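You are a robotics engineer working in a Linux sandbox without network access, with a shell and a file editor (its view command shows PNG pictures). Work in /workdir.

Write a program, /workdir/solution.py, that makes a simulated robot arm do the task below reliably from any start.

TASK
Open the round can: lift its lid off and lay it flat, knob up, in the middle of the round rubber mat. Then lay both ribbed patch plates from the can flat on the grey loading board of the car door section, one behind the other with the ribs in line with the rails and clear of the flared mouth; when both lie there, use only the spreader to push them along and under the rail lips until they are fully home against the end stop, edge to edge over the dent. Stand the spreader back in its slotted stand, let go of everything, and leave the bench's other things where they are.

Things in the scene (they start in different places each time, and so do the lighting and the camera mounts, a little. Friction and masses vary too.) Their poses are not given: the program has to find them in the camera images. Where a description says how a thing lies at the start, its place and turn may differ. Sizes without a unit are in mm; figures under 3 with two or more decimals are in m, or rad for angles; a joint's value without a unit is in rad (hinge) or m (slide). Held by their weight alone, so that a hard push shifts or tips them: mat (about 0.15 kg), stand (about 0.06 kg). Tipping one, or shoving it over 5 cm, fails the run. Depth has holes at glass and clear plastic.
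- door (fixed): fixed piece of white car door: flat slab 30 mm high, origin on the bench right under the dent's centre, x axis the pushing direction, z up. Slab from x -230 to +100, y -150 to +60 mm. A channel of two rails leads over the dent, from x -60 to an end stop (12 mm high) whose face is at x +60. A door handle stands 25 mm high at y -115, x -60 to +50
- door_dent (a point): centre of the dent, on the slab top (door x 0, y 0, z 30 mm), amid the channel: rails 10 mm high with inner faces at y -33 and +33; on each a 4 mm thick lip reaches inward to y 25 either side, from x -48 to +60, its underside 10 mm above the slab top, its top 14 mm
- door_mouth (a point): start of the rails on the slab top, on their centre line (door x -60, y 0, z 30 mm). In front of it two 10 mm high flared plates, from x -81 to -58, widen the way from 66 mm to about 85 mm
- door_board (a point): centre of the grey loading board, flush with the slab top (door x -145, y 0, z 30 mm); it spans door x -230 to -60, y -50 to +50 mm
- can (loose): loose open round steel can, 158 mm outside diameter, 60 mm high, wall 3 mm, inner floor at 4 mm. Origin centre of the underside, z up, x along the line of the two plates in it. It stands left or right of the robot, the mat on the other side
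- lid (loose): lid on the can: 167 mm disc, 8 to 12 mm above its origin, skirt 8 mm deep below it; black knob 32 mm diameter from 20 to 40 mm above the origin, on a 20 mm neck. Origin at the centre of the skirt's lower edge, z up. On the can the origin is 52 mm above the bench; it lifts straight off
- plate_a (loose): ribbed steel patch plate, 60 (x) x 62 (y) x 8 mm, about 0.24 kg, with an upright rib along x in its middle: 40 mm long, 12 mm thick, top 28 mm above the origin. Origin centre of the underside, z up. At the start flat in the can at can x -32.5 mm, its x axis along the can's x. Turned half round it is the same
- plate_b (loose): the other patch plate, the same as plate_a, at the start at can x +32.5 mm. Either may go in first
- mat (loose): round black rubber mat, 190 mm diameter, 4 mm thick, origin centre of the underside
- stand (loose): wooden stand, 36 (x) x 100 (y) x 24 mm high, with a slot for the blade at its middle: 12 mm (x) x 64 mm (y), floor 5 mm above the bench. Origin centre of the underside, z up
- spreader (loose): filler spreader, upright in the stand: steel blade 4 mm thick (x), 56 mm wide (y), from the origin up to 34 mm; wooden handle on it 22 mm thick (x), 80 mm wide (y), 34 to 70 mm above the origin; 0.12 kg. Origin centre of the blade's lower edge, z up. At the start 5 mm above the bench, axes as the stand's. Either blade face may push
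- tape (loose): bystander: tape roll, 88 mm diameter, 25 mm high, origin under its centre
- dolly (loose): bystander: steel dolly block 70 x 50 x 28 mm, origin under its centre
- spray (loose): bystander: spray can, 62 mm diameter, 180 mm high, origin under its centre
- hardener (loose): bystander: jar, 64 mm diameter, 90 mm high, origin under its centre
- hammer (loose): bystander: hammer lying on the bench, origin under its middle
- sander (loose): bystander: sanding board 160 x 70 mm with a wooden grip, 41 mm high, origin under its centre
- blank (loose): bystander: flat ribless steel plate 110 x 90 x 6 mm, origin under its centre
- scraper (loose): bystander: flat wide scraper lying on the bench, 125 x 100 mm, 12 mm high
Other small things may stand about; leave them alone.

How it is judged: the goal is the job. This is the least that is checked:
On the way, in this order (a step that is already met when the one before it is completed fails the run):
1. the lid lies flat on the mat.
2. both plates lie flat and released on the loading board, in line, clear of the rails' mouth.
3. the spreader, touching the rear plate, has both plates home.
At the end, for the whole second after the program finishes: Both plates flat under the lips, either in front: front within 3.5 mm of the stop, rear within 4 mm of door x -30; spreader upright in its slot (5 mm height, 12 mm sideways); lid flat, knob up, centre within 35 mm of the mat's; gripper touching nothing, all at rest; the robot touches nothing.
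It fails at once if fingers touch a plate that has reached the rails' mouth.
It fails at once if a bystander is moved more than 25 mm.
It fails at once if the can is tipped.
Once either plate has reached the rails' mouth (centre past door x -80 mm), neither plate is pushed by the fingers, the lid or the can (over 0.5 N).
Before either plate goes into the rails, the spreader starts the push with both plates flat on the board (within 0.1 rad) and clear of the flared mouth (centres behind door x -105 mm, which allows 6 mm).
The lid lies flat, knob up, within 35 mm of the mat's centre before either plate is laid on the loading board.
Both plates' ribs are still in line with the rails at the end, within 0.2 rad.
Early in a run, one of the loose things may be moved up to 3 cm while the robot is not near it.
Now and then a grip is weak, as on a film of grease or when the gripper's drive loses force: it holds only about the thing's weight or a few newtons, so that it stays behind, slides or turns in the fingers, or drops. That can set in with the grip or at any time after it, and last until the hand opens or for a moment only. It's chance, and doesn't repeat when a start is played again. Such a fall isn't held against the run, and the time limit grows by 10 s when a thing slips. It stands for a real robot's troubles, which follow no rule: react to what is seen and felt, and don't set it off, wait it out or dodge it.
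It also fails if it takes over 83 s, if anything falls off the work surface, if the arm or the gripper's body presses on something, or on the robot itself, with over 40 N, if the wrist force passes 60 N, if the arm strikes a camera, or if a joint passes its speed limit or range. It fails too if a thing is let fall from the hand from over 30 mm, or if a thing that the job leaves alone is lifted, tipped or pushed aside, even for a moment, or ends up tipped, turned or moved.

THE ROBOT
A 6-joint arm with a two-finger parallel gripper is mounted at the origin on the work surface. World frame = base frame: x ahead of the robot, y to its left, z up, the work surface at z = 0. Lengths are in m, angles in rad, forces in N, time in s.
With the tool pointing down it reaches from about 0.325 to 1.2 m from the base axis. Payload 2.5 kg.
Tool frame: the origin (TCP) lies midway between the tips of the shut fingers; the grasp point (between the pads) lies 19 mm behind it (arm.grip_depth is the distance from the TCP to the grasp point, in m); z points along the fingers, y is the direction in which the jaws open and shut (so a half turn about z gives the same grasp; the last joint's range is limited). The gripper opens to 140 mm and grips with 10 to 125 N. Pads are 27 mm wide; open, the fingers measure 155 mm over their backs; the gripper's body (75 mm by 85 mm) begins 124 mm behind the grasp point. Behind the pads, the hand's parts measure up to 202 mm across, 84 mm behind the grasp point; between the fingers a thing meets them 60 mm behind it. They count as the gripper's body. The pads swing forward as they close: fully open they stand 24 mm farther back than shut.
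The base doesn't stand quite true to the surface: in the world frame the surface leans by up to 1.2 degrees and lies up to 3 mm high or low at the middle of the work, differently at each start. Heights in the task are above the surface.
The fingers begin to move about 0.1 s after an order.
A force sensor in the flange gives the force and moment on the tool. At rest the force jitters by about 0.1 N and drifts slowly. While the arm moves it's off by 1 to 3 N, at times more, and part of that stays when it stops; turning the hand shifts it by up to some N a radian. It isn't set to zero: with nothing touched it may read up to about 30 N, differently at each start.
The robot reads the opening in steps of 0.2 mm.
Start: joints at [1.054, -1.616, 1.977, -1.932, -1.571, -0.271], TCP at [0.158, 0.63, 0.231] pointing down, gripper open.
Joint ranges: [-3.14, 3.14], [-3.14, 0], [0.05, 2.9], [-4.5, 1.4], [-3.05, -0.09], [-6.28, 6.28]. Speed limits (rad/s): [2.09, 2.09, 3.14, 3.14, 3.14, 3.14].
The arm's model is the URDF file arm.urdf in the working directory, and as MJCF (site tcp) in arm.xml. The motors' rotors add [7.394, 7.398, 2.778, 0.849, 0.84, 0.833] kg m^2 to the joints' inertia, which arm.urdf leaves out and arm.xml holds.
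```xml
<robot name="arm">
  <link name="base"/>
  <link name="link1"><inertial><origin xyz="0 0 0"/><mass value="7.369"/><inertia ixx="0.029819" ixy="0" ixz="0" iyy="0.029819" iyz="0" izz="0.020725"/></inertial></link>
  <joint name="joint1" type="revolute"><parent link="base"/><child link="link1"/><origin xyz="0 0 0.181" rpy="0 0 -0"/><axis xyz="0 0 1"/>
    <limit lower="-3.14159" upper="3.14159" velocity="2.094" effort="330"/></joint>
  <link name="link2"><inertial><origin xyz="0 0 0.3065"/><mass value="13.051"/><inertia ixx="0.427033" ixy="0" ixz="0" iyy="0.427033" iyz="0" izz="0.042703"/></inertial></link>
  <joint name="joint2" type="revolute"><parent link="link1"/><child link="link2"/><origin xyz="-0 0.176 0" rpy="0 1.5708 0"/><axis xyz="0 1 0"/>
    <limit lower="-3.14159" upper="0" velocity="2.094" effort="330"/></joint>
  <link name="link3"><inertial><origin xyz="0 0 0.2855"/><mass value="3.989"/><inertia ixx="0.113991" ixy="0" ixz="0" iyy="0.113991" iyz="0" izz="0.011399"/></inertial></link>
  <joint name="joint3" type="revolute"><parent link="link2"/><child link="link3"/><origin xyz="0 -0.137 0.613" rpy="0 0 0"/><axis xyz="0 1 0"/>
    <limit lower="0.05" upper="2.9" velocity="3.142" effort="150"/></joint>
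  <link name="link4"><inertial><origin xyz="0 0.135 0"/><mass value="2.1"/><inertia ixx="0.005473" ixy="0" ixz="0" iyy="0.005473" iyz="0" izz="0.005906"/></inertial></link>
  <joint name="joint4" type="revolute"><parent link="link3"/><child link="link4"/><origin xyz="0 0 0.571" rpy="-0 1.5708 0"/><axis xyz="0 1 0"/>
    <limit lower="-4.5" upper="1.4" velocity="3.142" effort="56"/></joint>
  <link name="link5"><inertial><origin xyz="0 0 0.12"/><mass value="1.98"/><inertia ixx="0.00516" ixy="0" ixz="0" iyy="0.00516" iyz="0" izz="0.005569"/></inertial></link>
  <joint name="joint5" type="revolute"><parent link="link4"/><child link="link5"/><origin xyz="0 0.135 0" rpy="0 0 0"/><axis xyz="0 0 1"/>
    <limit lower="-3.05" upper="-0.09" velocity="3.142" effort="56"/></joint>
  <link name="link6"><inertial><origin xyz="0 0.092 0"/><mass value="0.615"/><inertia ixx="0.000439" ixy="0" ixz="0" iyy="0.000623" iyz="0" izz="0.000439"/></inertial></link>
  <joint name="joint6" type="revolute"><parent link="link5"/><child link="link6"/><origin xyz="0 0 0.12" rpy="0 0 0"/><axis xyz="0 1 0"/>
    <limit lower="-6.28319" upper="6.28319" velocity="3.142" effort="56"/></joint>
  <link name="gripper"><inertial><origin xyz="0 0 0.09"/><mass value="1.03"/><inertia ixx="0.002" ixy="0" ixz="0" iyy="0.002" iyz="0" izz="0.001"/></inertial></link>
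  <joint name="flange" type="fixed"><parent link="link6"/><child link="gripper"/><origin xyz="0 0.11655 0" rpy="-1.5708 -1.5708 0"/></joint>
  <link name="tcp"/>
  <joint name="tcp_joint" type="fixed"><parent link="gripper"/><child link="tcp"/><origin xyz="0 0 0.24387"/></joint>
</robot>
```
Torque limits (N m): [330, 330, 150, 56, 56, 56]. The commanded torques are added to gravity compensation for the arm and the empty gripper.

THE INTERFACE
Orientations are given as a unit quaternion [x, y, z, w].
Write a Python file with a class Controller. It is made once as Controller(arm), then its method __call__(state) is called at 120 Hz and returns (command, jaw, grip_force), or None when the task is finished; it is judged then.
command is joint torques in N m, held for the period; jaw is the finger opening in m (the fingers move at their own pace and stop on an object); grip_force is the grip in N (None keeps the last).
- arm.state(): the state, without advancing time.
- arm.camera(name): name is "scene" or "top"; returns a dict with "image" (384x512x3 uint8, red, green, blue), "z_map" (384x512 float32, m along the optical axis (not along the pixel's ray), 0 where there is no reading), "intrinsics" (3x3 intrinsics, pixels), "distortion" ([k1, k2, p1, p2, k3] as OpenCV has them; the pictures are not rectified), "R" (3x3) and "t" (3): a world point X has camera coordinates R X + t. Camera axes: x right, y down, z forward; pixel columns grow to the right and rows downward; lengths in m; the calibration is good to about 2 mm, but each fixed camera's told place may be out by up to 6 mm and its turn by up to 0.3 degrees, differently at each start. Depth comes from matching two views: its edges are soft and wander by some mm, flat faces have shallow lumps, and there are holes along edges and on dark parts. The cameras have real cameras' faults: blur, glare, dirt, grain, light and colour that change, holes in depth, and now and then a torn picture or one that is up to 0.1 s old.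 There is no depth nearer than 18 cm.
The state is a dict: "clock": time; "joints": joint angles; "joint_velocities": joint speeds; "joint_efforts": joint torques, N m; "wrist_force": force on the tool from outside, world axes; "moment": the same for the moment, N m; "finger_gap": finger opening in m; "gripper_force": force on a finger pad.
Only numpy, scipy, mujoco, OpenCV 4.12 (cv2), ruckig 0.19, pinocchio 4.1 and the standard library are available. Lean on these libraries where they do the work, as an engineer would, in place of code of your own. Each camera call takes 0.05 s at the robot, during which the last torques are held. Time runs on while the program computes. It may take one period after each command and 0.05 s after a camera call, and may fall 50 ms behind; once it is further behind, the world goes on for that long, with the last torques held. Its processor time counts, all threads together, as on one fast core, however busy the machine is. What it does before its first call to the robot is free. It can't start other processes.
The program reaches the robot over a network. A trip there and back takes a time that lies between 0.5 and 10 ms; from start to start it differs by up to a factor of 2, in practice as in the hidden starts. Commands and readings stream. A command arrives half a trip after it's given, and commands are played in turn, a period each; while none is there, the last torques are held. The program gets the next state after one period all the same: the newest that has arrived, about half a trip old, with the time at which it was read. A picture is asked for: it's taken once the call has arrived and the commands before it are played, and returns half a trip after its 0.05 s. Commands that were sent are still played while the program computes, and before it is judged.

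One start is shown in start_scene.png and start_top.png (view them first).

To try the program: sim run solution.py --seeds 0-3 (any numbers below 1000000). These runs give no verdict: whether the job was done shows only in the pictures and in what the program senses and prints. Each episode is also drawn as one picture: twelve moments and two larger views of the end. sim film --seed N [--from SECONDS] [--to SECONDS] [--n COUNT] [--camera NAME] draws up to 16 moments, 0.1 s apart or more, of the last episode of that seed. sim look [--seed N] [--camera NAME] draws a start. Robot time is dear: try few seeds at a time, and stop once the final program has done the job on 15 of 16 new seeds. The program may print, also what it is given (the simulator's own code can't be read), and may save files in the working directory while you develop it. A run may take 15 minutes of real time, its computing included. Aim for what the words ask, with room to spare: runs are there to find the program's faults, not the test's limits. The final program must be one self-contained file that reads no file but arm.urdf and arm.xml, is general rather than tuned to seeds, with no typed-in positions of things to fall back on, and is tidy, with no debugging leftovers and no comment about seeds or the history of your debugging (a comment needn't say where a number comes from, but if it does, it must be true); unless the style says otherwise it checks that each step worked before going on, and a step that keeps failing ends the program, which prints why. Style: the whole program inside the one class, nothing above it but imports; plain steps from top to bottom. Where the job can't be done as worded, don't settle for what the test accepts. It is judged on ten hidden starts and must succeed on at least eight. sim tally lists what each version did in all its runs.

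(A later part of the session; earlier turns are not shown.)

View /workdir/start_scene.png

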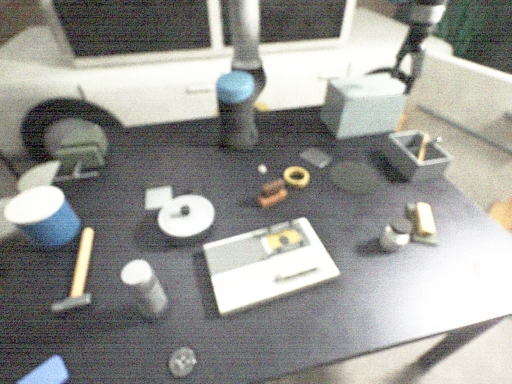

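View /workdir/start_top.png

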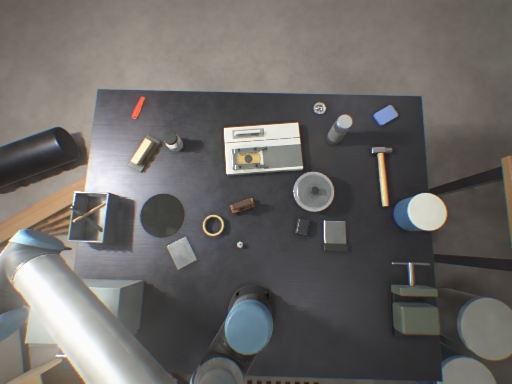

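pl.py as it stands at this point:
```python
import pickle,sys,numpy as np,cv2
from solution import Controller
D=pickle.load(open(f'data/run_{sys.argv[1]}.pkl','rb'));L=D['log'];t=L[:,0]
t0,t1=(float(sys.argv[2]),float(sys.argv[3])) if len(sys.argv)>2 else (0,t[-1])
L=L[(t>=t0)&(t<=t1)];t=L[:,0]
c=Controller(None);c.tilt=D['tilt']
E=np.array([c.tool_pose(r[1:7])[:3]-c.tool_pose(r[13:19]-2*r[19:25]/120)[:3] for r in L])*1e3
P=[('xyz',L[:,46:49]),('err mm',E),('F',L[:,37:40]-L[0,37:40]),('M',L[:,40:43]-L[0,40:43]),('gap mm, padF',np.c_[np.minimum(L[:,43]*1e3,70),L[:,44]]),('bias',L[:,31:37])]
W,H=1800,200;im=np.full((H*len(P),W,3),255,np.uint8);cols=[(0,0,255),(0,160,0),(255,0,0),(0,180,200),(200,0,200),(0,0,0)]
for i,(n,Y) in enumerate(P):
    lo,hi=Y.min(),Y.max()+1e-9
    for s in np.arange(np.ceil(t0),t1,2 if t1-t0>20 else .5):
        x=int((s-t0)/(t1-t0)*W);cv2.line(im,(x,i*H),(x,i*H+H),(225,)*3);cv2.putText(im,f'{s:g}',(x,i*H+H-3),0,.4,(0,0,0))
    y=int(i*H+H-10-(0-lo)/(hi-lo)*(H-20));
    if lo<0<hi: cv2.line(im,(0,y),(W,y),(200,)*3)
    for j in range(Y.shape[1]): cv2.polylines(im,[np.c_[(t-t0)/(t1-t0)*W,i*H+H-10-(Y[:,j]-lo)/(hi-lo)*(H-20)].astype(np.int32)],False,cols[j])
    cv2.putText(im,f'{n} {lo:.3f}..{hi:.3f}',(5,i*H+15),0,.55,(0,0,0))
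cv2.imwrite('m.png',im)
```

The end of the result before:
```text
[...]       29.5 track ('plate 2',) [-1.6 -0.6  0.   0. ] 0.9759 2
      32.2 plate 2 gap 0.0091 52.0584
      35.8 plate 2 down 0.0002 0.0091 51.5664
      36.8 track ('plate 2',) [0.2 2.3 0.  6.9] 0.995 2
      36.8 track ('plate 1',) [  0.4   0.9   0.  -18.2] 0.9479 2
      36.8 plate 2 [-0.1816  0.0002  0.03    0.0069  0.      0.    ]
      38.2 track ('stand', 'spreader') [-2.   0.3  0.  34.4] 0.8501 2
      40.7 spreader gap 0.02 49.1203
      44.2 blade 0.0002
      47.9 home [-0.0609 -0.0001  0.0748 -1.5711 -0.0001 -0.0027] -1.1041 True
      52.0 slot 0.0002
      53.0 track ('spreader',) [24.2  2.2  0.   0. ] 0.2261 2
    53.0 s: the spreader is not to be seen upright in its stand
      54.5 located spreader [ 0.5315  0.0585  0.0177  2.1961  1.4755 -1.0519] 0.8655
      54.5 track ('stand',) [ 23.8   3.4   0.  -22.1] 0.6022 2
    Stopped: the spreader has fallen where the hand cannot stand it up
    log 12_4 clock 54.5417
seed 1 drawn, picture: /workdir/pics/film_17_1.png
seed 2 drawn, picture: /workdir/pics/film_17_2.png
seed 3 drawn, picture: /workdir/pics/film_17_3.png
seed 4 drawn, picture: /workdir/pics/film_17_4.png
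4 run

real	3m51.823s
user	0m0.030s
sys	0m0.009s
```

```bash
cd /workdir; sim film --seed 4 --from 50.5 --to 53.5 --n 12; sim film --seed 3 --from 42 --to 52 --n 16;  sim film --seed 2 --from 52.5 --to 61 --n 12; python pl.py 12_4 47 54; cp m.png m2.png;  python pl.py 17_1 32 43; ls -la data
```

View /workdir/m2.png

View /workdir/m.png

```text
picture: /workdir/pics/part_0_4.png
picture: /workdir/pics/part_1_3.png
picture: /workdir/pics/part_2_2.png
total 394996
drwxr-xr-x 2 agent agent     4096 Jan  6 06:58 .
drwxr-xr-x 4 agent agent     4096 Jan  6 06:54 ..
-rw-r--r-- 1 agent agent 67108864 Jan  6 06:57 run_-3_-14.pkl
-rw-r--r-- 1 agent agent 54627064 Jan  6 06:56 run_12_4.pkl
-rw-r--r-- 1 agent agent 59230111 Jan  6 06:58 run_17_1.pkl
-rw-r--r-- 1 agent agent 47139226 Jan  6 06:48 run_1_-11.pkl
-rw-r--r-- 1 agent agent 22040902 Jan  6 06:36 s0.pkl
-rw-r--r-- 1 agent agent 22040902 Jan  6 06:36 s1.pkl
-rw-r--r-- 1 agent agent 22040902 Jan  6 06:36 s2.pkl
-rw-r--r-- 1 agent agent 22040902 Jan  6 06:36 s3.pkl
-rw-r--r-- 1 agent agent 22040902 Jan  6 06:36 s4.pkl
-rw-r--r-- 1 agent agent 22040902 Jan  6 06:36 s5.pkl
-rw-r--r-- 1 agent agent 22040902 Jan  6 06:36 s6.pkl
-rw-r--r-- 1 agent agent 22040902 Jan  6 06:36 s7.pkl
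```

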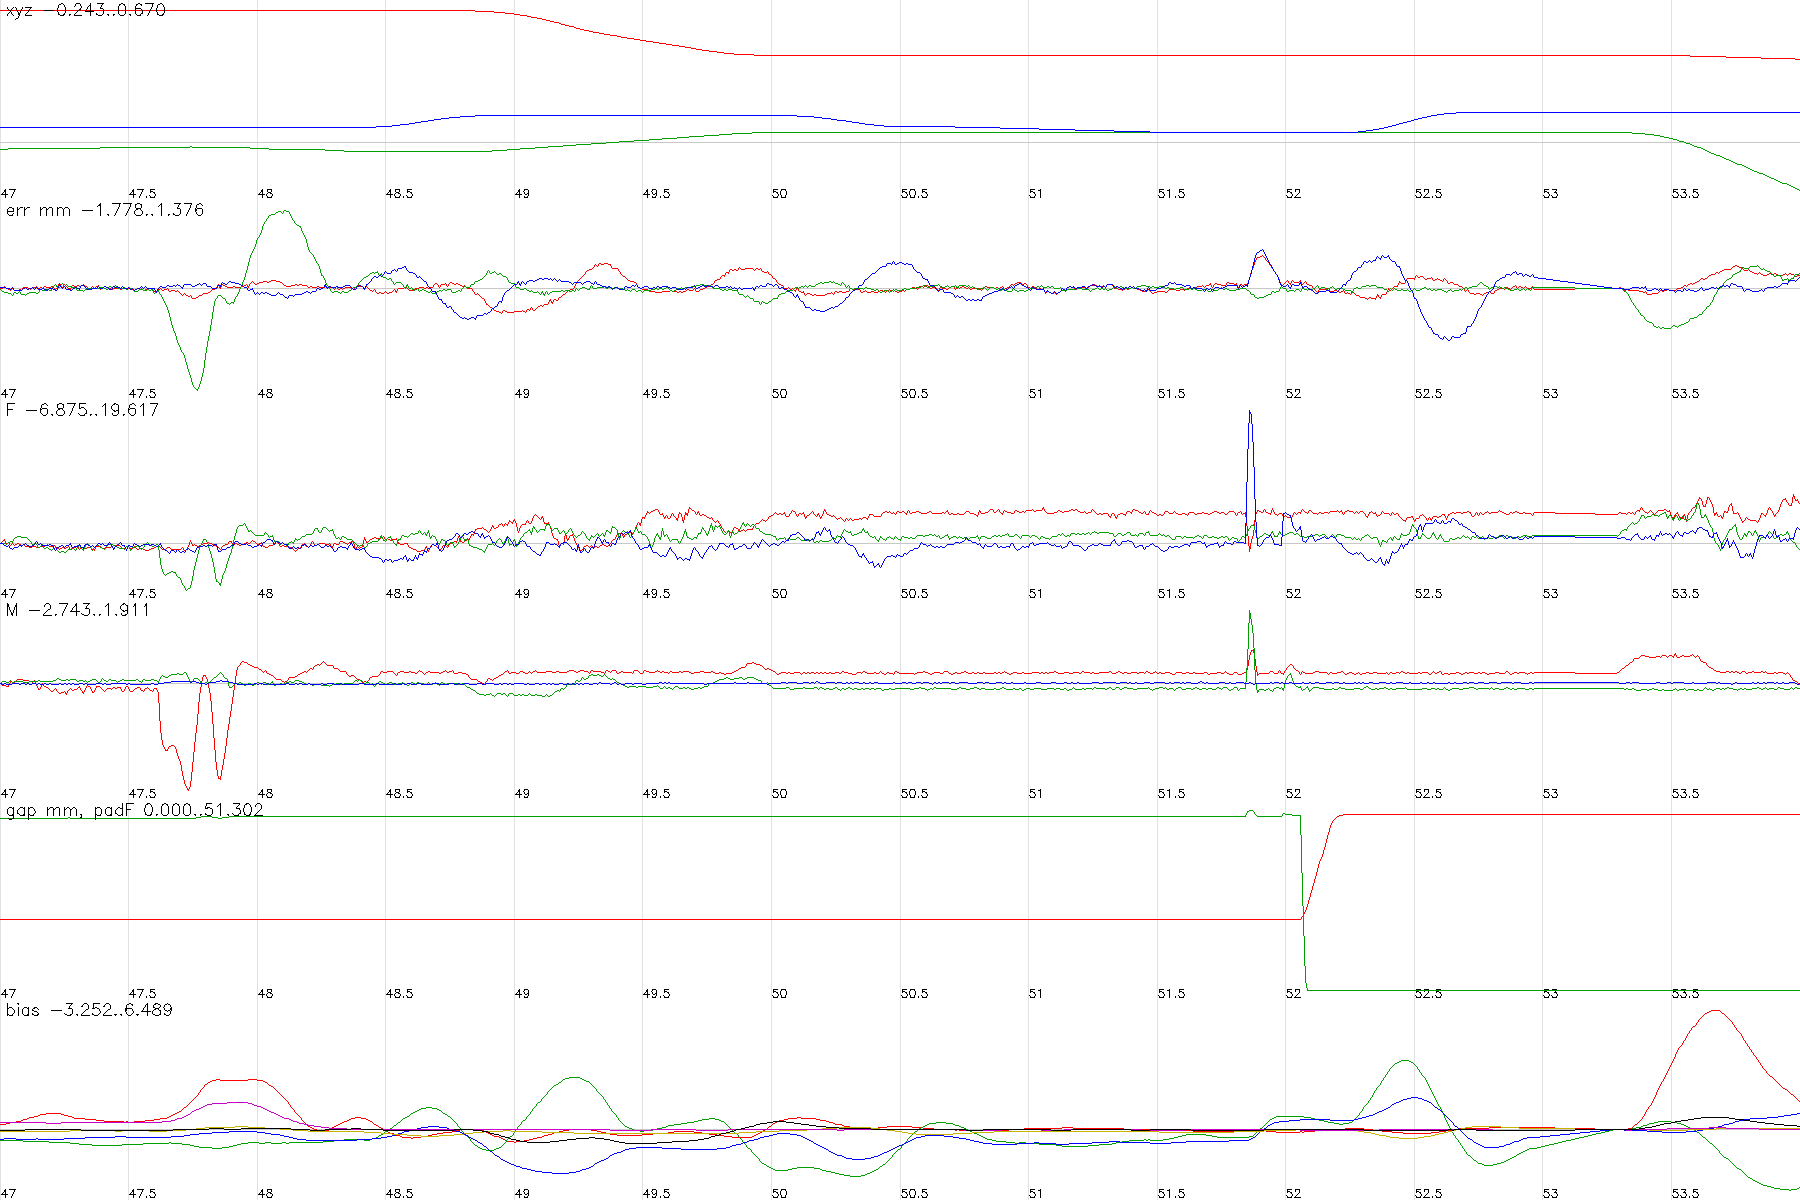

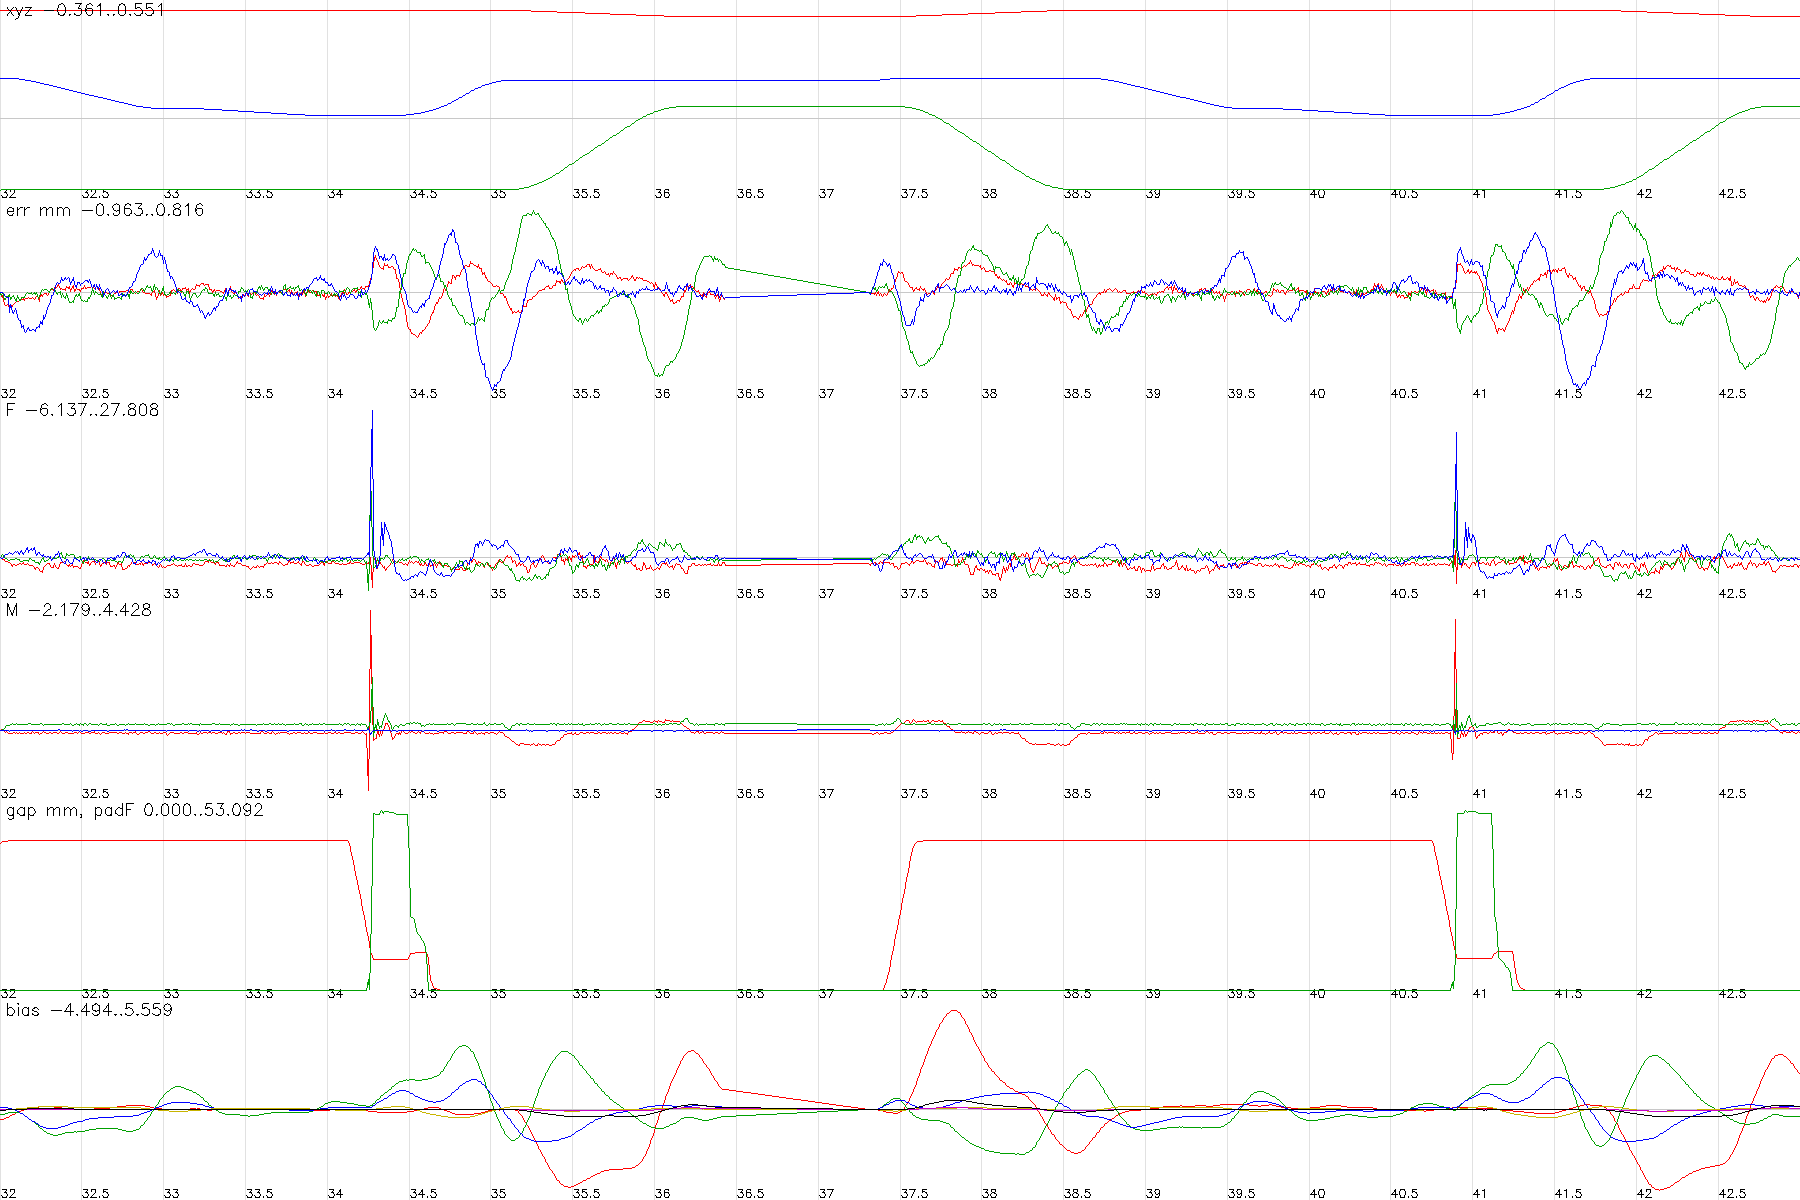

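View /workdir/pics/part_0_4.png

View /workdir/pics/part_1_3.png

View /workdir/pics/part_2_2.png

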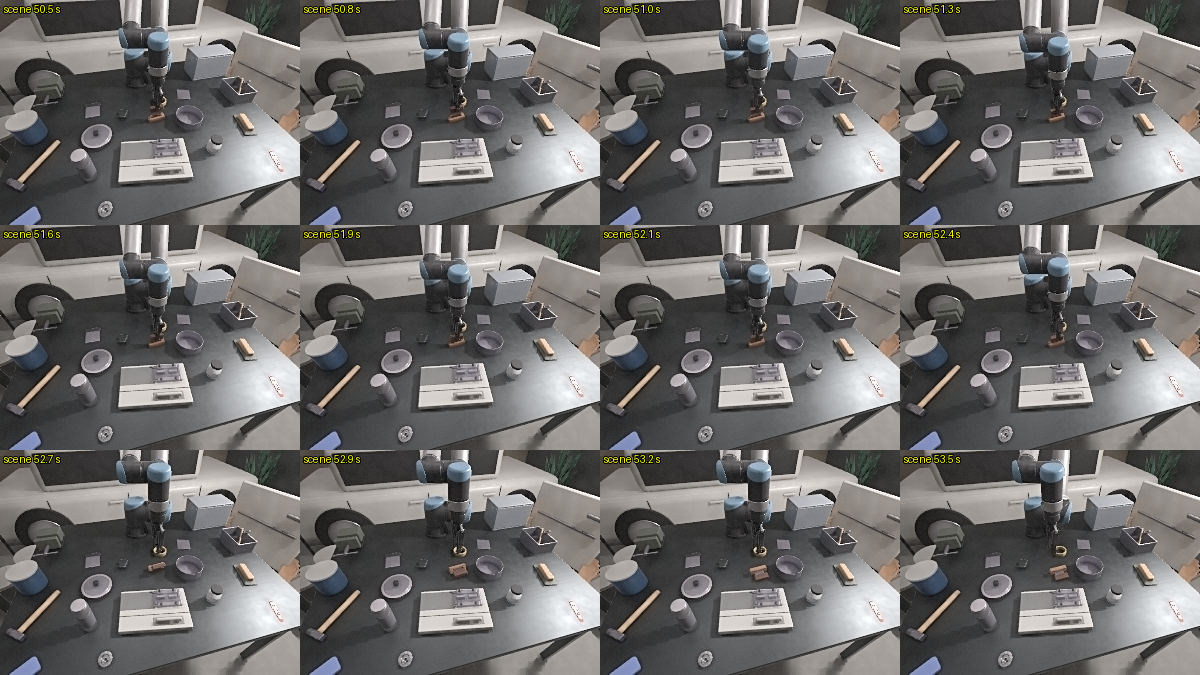

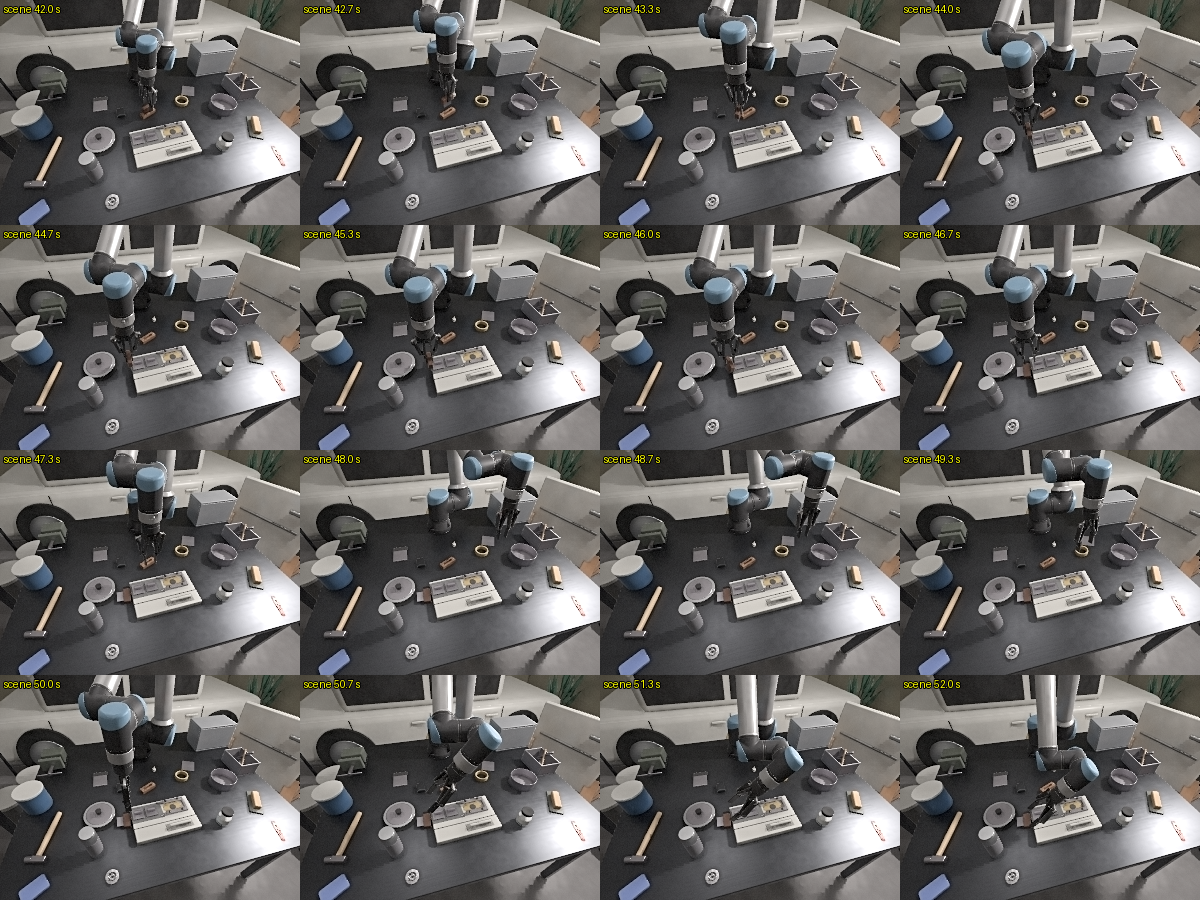

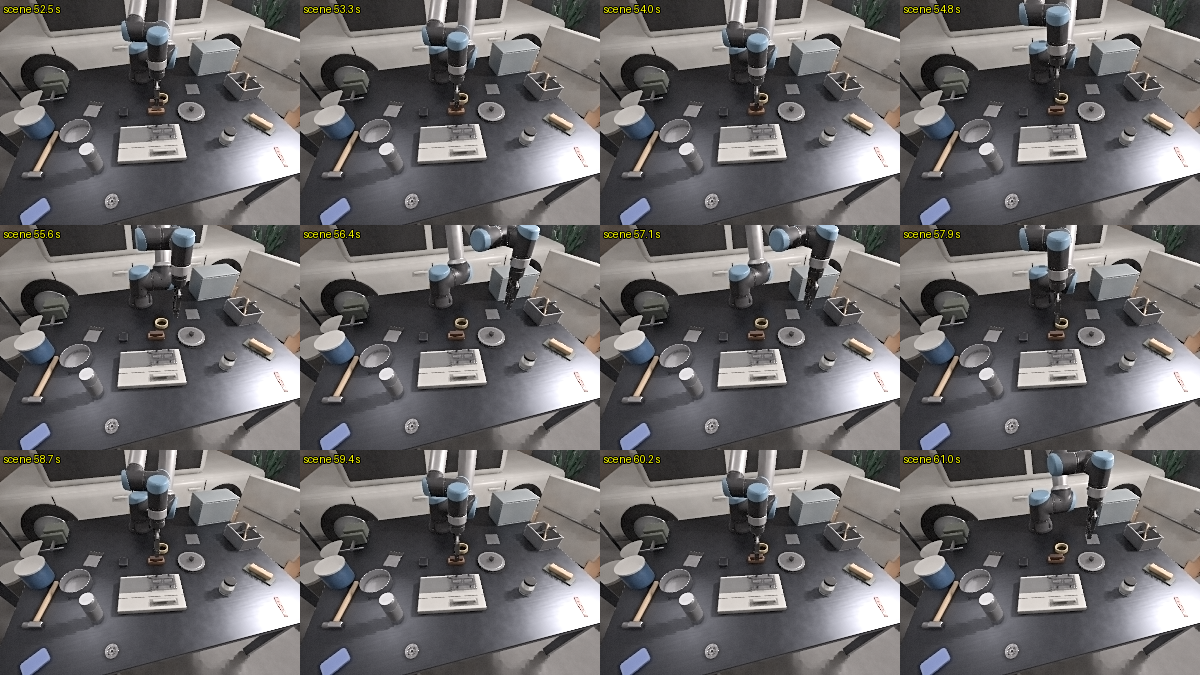

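```bash
cd /workdir; python pl.py 12_4 12.5 19; cat > lk.py <<'E'
import pickle,sys,numpy as np,cv2
rows=[]
for k in sys.argv[1:]:
    D=pickle.load(open(f'data/run_{k}.pkl','rb'))
    rows.append(np.hstack([np.clip((vs[0]['image'].astype(float)[120:280,100:420,::-1]/255)**.6*255,0,255).astype(np.uint8) for t,vs,p in D['looks'][:3]]))
cv2.imwrite('m2.png',cv2.resize(np.vstack(rows),None,fx=2,fy=2))
E
python lk.py 12_4 17_1 1_-11
```

View /workdir/m.png

View /workdir/m2.png

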